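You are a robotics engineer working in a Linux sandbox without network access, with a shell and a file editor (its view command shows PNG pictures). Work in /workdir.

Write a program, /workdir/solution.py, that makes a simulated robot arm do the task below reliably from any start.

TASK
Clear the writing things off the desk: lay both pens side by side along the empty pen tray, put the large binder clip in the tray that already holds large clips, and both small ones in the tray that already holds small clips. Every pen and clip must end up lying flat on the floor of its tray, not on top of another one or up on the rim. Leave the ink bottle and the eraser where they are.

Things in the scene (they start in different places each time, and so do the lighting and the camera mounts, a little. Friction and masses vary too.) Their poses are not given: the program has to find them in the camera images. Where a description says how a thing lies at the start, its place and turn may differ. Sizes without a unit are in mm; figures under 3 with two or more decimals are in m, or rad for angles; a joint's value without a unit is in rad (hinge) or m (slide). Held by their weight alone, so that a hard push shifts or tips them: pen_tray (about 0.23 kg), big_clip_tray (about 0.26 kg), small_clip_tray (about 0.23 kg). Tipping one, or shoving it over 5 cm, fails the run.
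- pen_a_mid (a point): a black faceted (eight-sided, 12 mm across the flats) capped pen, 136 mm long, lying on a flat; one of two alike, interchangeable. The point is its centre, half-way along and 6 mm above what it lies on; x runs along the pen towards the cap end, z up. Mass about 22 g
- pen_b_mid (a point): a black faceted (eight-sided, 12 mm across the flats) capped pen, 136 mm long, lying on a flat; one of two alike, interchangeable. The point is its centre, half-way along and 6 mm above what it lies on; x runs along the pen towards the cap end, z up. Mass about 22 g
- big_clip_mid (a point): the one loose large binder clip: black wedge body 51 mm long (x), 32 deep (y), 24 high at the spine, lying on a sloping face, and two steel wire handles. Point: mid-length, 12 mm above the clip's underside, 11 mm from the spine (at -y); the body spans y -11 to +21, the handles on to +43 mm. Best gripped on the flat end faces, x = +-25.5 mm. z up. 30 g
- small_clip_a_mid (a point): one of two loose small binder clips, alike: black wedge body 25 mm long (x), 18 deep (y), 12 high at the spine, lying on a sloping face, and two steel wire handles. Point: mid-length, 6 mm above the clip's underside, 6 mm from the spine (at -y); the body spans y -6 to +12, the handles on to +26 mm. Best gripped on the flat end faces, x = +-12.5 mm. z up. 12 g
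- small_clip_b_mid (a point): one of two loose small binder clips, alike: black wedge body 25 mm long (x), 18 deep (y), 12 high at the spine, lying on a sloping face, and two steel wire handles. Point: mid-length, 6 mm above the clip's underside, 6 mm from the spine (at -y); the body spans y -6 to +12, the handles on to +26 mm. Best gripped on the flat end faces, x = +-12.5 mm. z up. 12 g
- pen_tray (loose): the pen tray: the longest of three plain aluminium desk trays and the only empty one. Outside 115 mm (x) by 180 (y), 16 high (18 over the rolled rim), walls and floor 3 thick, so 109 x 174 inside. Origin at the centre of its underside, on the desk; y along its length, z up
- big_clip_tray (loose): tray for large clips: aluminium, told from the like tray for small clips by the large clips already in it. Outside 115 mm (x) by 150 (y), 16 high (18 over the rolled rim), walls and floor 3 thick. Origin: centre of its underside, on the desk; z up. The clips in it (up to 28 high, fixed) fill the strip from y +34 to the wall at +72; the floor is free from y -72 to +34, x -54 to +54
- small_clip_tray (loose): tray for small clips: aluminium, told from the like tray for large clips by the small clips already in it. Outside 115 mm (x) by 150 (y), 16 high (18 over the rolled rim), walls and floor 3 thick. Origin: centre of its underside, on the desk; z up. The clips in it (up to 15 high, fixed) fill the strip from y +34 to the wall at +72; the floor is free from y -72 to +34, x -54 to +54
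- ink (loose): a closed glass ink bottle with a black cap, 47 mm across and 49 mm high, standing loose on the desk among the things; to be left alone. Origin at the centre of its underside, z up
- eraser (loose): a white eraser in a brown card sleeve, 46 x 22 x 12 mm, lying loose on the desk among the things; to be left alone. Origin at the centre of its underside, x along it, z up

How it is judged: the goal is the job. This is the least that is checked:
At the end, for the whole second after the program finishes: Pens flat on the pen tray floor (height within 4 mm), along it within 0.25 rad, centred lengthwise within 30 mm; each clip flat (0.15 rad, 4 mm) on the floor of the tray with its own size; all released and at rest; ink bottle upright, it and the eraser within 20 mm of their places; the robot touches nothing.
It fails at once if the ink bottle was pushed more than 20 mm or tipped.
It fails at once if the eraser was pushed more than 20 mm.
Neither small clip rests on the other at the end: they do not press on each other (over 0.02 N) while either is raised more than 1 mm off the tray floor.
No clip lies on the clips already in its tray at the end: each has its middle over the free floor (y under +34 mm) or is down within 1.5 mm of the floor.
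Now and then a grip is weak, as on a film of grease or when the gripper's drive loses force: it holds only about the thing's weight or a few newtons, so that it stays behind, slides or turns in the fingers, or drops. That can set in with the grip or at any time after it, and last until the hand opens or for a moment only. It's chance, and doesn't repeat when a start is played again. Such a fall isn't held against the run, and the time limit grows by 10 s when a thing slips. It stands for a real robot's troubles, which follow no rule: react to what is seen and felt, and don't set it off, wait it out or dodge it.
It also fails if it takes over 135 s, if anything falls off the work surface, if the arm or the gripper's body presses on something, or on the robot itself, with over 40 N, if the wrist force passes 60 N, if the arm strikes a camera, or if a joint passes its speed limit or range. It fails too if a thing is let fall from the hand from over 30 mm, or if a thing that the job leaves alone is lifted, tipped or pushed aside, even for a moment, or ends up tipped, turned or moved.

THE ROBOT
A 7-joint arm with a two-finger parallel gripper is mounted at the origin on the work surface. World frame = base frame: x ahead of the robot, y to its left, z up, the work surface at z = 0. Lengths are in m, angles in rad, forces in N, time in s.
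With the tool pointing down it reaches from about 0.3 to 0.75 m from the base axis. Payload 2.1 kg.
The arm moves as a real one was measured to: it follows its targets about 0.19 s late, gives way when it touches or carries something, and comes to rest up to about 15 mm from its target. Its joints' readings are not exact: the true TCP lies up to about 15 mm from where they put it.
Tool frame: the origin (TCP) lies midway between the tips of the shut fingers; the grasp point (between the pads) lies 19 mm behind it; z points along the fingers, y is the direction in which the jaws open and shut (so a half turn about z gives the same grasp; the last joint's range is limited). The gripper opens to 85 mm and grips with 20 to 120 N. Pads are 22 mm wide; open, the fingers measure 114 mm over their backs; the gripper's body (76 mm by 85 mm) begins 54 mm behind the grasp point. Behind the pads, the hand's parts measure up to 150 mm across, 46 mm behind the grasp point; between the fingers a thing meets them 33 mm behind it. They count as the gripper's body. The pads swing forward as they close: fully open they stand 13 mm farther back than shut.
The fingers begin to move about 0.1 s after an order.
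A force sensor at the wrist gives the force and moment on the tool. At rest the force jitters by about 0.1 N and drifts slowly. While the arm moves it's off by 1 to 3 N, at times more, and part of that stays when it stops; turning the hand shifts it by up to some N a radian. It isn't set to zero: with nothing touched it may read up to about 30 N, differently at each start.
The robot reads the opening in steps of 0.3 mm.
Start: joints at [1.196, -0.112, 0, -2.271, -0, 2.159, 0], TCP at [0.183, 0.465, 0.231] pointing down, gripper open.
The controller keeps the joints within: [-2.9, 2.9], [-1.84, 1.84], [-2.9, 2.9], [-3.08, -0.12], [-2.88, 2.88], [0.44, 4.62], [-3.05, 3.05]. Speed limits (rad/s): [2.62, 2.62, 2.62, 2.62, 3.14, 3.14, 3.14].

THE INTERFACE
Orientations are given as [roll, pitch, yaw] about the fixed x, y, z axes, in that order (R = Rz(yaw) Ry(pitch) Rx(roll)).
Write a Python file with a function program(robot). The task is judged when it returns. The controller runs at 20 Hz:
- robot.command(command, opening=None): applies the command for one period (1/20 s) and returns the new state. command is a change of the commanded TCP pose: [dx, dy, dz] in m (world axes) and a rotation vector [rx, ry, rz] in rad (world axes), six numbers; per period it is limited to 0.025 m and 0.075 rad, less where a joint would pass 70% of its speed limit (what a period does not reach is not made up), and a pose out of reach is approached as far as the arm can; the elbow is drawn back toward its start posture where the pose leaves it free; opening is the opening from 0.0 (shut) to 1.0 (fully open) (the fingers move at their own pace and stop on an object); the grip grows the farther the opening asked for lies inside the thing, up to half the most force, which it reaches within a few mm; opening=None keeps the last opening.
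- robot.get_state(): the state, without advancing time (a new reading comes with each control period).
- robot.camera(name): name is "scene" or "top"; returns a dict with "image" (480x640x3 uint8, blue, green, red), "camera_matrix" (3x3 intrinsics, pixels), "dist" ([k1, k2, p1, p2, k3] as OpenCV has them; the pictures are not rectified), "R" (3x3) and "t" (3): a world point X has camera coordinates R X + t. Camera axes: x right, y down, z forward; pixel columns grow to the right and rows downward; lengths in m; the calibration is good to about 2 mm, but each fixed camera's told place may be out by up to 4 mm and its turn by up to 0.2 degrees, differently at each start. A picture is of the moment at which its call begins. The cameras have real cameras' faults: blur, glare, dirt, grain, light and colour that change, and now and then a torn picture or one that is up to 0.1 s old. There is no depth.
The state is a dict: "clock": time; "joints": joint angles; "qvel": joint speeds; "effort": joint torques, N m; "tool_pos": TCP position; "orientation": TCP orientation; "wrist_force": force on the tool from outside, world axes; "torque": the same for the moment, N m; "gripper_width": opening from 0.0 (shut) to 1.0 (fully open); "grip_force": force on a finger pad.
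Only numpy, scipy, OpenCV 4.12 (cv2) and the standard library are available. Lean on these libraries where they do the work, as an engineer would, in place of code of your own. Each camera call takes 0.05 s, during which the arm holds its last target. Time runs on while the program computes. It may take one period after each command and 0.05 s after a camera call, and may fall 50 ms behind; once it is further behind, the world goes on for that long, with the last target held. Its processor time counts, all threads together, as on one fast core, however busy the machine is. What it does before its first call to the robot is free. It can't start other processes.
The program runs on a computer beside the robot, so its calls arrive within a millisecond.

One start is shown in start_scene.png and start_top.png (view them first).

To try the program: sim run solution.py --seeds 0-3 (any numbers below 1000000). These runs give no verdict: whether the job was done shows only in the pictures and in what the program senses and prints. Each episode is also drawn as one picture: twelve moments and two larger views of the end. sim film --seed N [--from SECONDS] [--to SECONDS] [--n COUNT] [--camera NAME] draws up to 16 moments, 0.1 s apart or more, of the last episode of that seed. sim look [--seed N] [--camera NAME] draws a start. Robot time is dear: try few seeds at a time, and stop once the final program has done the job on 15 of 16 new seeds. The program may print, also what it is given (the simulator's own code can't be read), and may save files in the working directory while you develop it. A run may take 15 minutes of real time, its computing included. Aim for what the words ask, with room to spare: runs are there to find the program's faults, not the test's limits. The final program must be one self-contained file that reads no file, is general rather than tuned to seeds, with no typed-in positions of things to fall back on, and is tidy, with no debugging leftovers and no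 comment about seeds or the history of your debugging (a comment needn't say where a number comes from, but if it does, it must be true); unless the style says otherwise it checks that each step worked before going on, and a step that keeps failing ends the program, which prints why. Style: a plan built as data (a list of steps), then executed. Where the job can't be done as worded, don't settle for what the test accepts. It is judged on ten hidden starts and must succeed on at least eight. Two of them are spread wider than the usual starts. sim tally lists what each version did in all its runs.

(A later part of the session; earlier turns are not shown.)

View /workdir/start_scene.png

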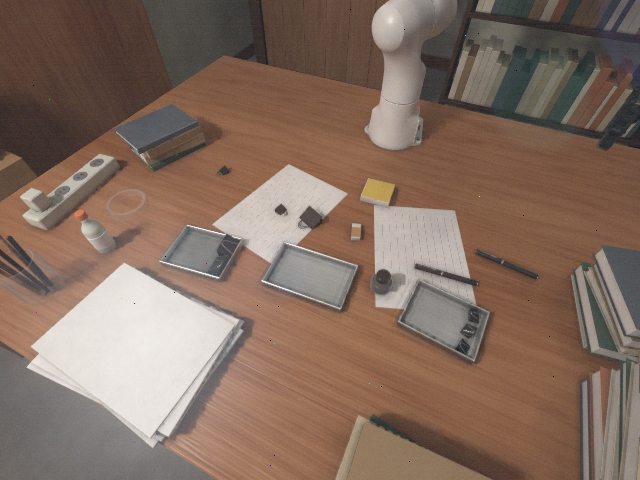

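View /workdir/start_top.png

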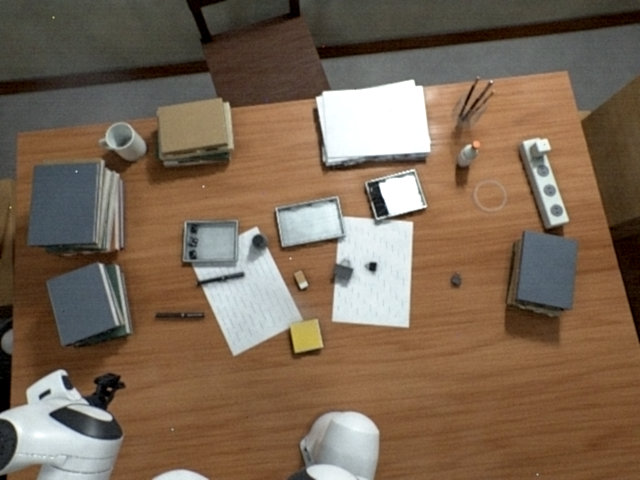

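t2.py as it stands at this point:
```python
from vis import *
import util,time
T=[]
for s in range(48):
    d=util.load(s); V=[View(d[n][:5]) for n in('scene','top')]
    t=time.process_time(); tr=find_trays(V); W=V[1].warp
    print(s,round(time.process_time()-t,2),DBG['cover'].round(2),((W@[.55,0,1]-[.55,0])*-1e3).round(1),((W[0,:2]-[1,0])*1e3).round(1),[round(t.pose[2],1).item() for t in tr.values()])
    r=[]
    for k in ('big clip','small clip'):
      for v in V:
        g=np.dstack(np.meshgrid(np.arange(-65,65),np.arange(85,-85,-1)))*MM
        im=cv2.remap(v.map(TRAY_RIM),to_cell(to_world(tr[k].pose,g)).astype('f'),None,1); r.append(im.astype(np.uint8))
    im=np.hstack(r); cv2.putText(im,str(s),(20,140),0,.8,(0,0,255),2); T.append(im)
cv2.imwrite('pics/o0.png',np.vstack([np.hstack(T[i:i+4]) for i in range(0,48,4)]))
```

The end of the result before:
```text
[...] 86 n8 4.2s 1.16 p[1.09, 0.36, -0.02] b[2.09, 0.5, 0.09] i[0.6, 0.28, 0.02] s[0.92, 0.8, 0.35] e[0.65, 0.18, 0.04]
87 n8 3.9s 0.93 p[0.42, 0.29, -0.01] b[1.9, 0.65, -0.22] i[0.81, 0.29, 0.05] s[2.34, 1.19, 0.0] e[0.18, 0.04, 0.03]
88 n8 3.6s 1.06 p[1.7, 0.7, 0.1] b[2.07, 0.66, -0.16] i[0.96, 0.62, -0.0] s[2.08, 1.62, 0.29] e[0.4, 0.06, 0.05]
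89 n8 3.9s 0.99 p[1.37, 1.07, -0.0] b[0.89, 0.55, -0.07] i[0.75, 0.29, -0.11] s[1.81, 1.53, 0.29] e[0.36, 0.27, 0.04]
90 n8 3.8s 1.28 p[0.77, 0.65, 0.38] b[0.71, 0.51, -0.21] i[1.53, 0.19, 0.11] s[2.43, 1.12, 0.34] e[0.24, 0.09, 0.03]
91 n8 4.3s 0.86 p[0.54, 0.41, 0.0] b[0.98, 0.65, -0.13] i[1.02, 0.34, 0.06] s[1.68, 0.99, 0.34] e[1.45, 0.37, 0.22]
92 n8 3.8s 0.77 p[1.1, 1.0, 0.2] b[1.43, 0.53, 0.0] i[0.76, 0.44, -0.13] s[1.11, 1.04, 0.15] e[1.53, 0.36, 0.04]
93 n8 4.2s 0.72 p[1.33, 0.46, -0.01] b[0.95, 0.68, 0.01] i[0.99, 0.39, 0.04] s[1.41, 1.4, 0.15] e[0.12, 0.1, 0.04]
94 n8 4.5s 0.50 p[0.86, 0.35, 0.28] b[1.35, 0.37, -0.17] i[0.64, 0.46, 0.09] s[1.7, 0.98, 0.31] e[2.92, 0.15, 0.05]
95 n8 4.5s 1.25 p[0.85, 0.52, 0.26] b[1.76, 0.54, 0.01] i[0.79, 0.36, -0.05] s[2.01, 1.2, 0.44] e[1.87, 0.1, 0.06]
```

View /workdir/pics/o0.png

View /workdir/pics/o1.png

```bash
cd /workdir; sed -i "s/for s in range(48)/for s in [31,30,17,11]+list(range(48,92))/; s/pics\/o0/pics\/o2/" t2.py; OMP_NUM_THREADS=1 python3 t2.py | head -9
```

View /workdir/pics/o2.png

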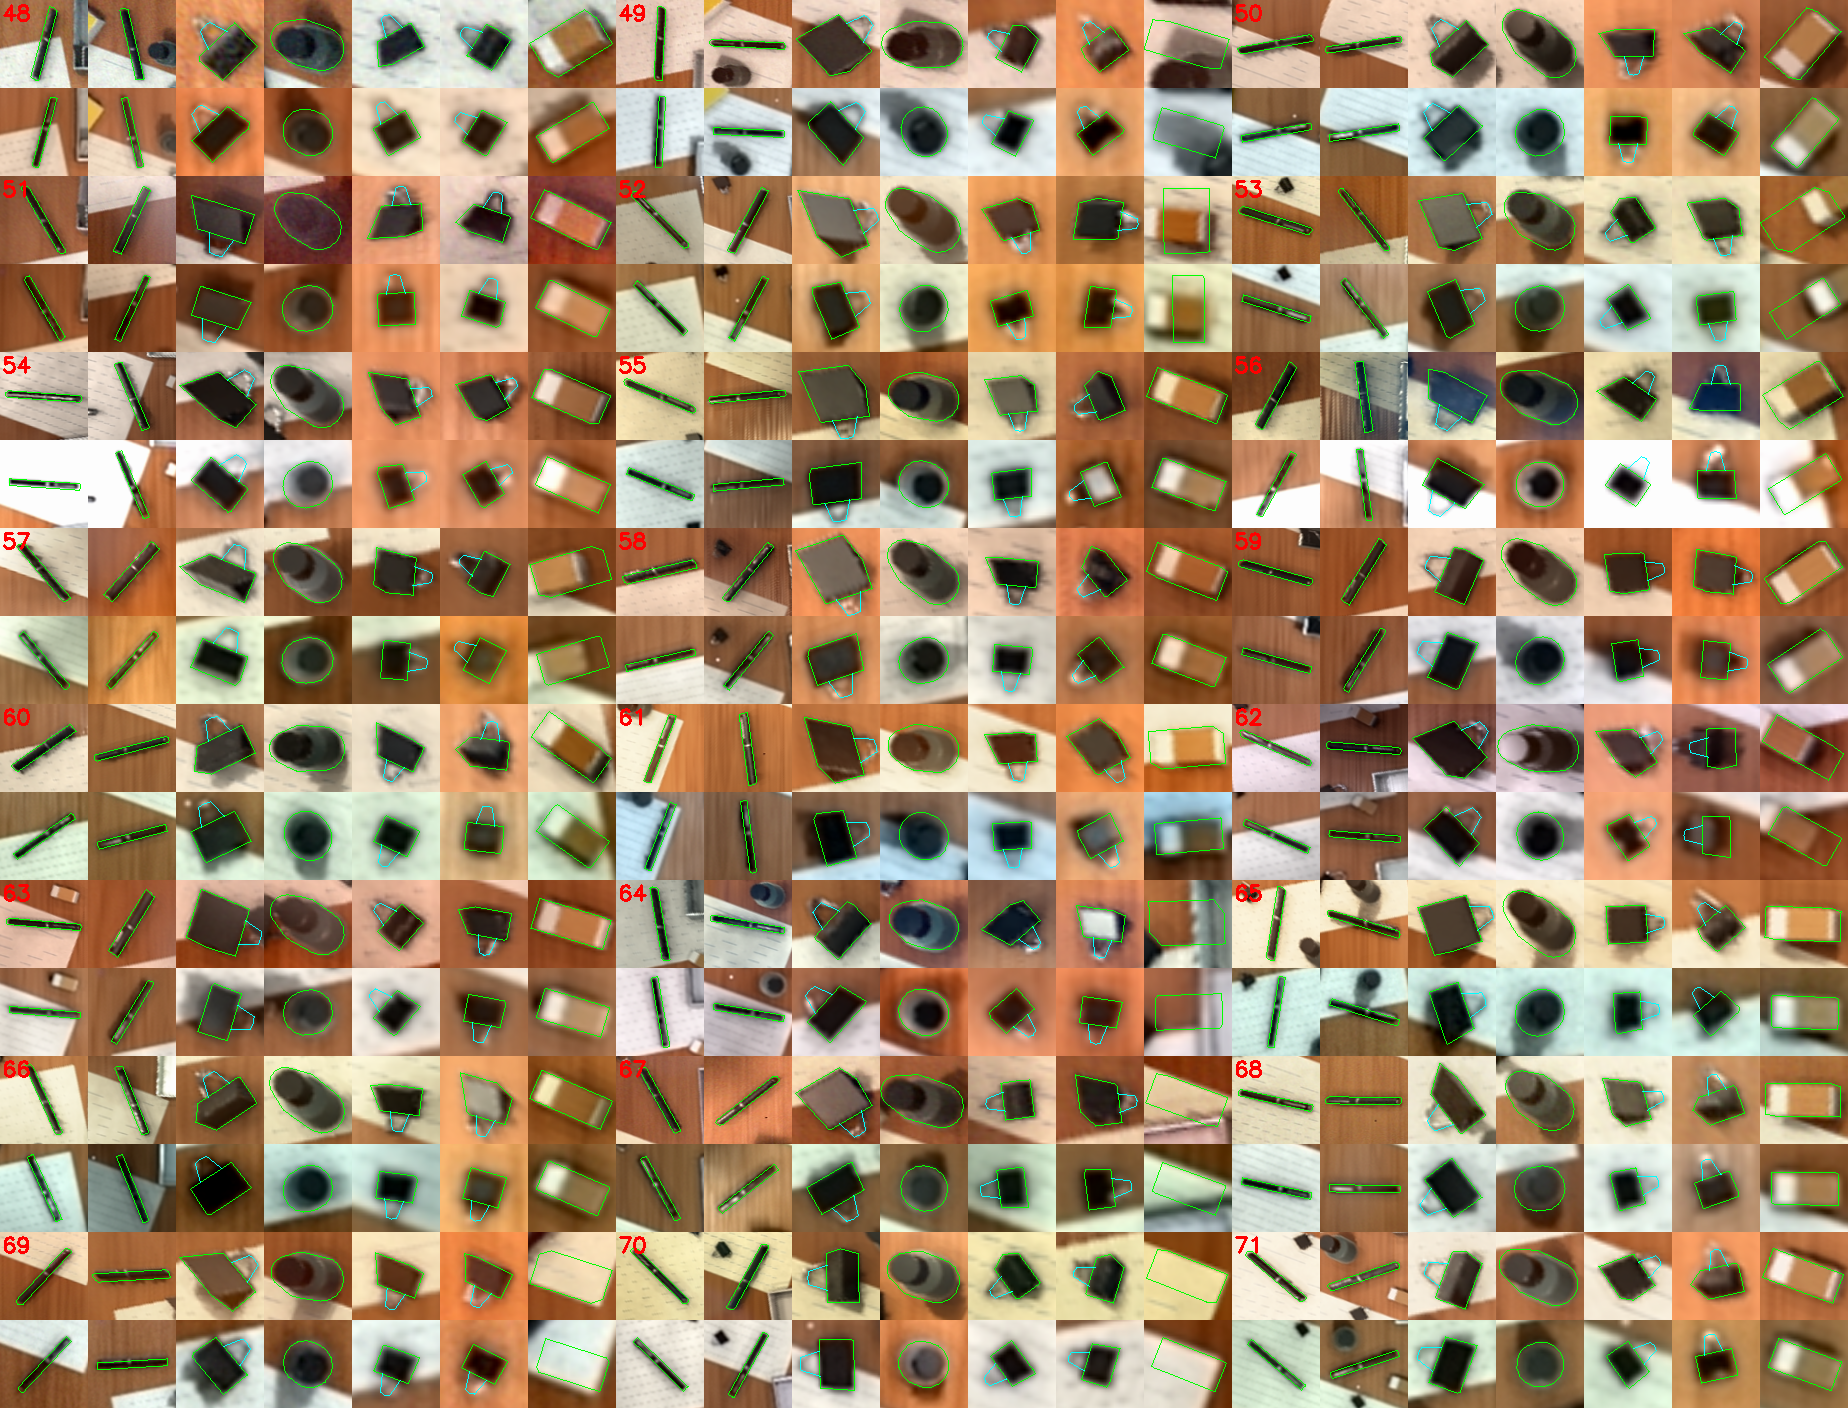

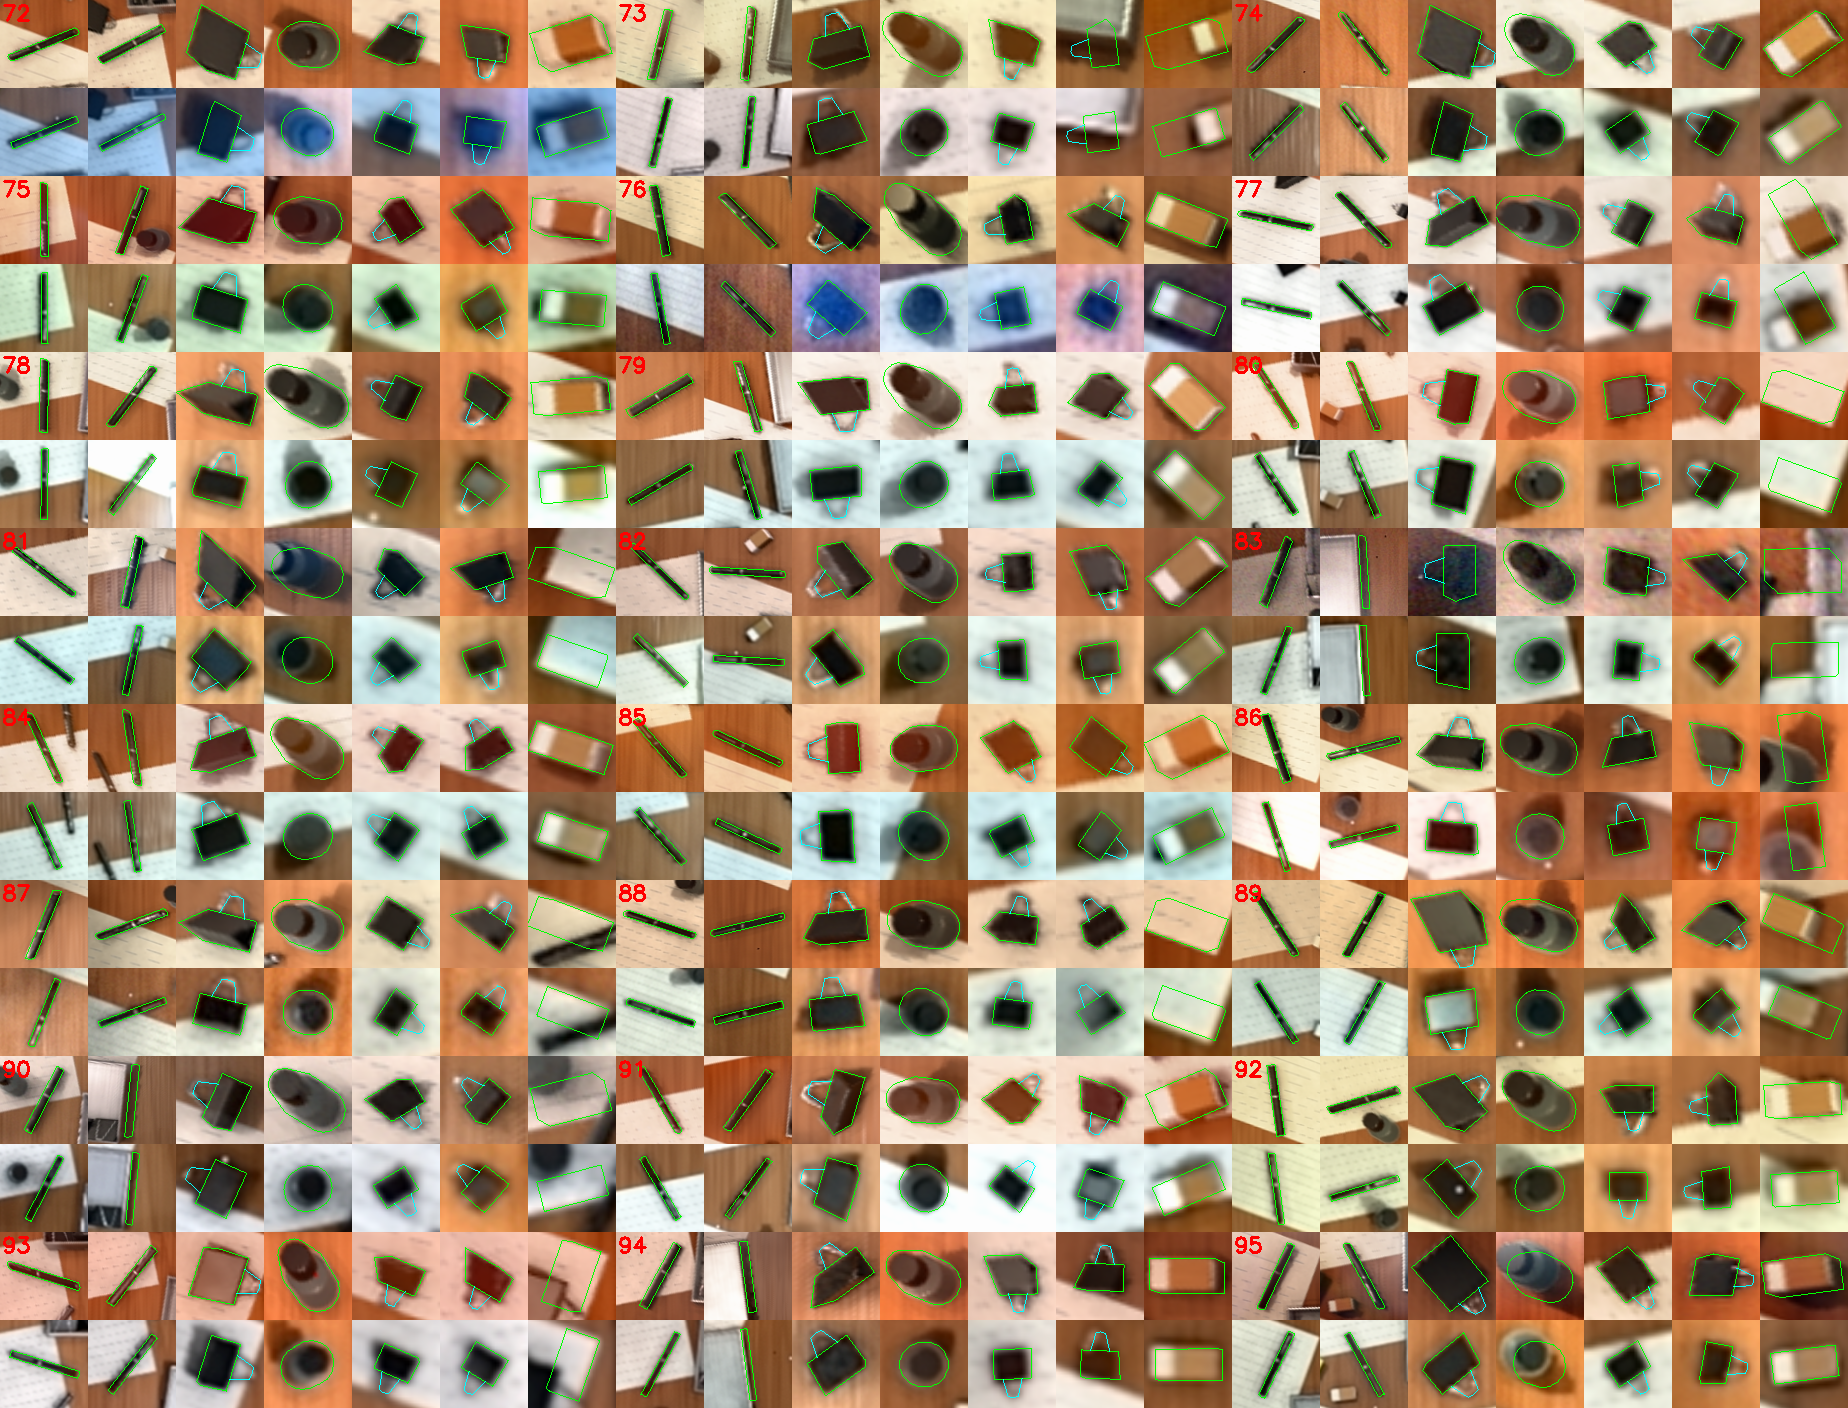

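```text
31 0.52 [0.37 0.73] [-11.5  -3.5] [-0.5 -3.5] [0.0, -0.1, 0.1]
30 0.46 [-0.01  0.42] [3.  1.3] [-0.9 -4.5] [0.0, -0.1, 0.0]
17 0.46 [0.17 0.66] [ 5.4 -5. ] [ 3.8 -1. ] [-0.0, 0.0, 0.0]
11 0.45 [0.01 0.62] [-0.2 -3.2] [ 2.2 -7.9] [-0.1, -0.1, 0.0]
48 0.47 [0.4  0.59] [-3.8  1. ] [0.5 1.5] [0.1, -0.1, 0.0]
49 0.46 [0.03 1.14] [-2.5  1.2] [1.8 0.8] [0.0, 0.1, 0.0]
50 0.47 [-0.02  0.9 ] [0.8 6.5] [ 2.4 -0.6] [0.1, 0.0, -0.0]
51 0.43 [0.46 0.52] [-5.9 -9.3] [0.7 1.4] [-0.1, 0.1, 0.1]
52 0.47 [0.06 0.75] [-2.2  6.6] [ 3.5 -1.4] [-0.2, -0.1, -0.0]
```

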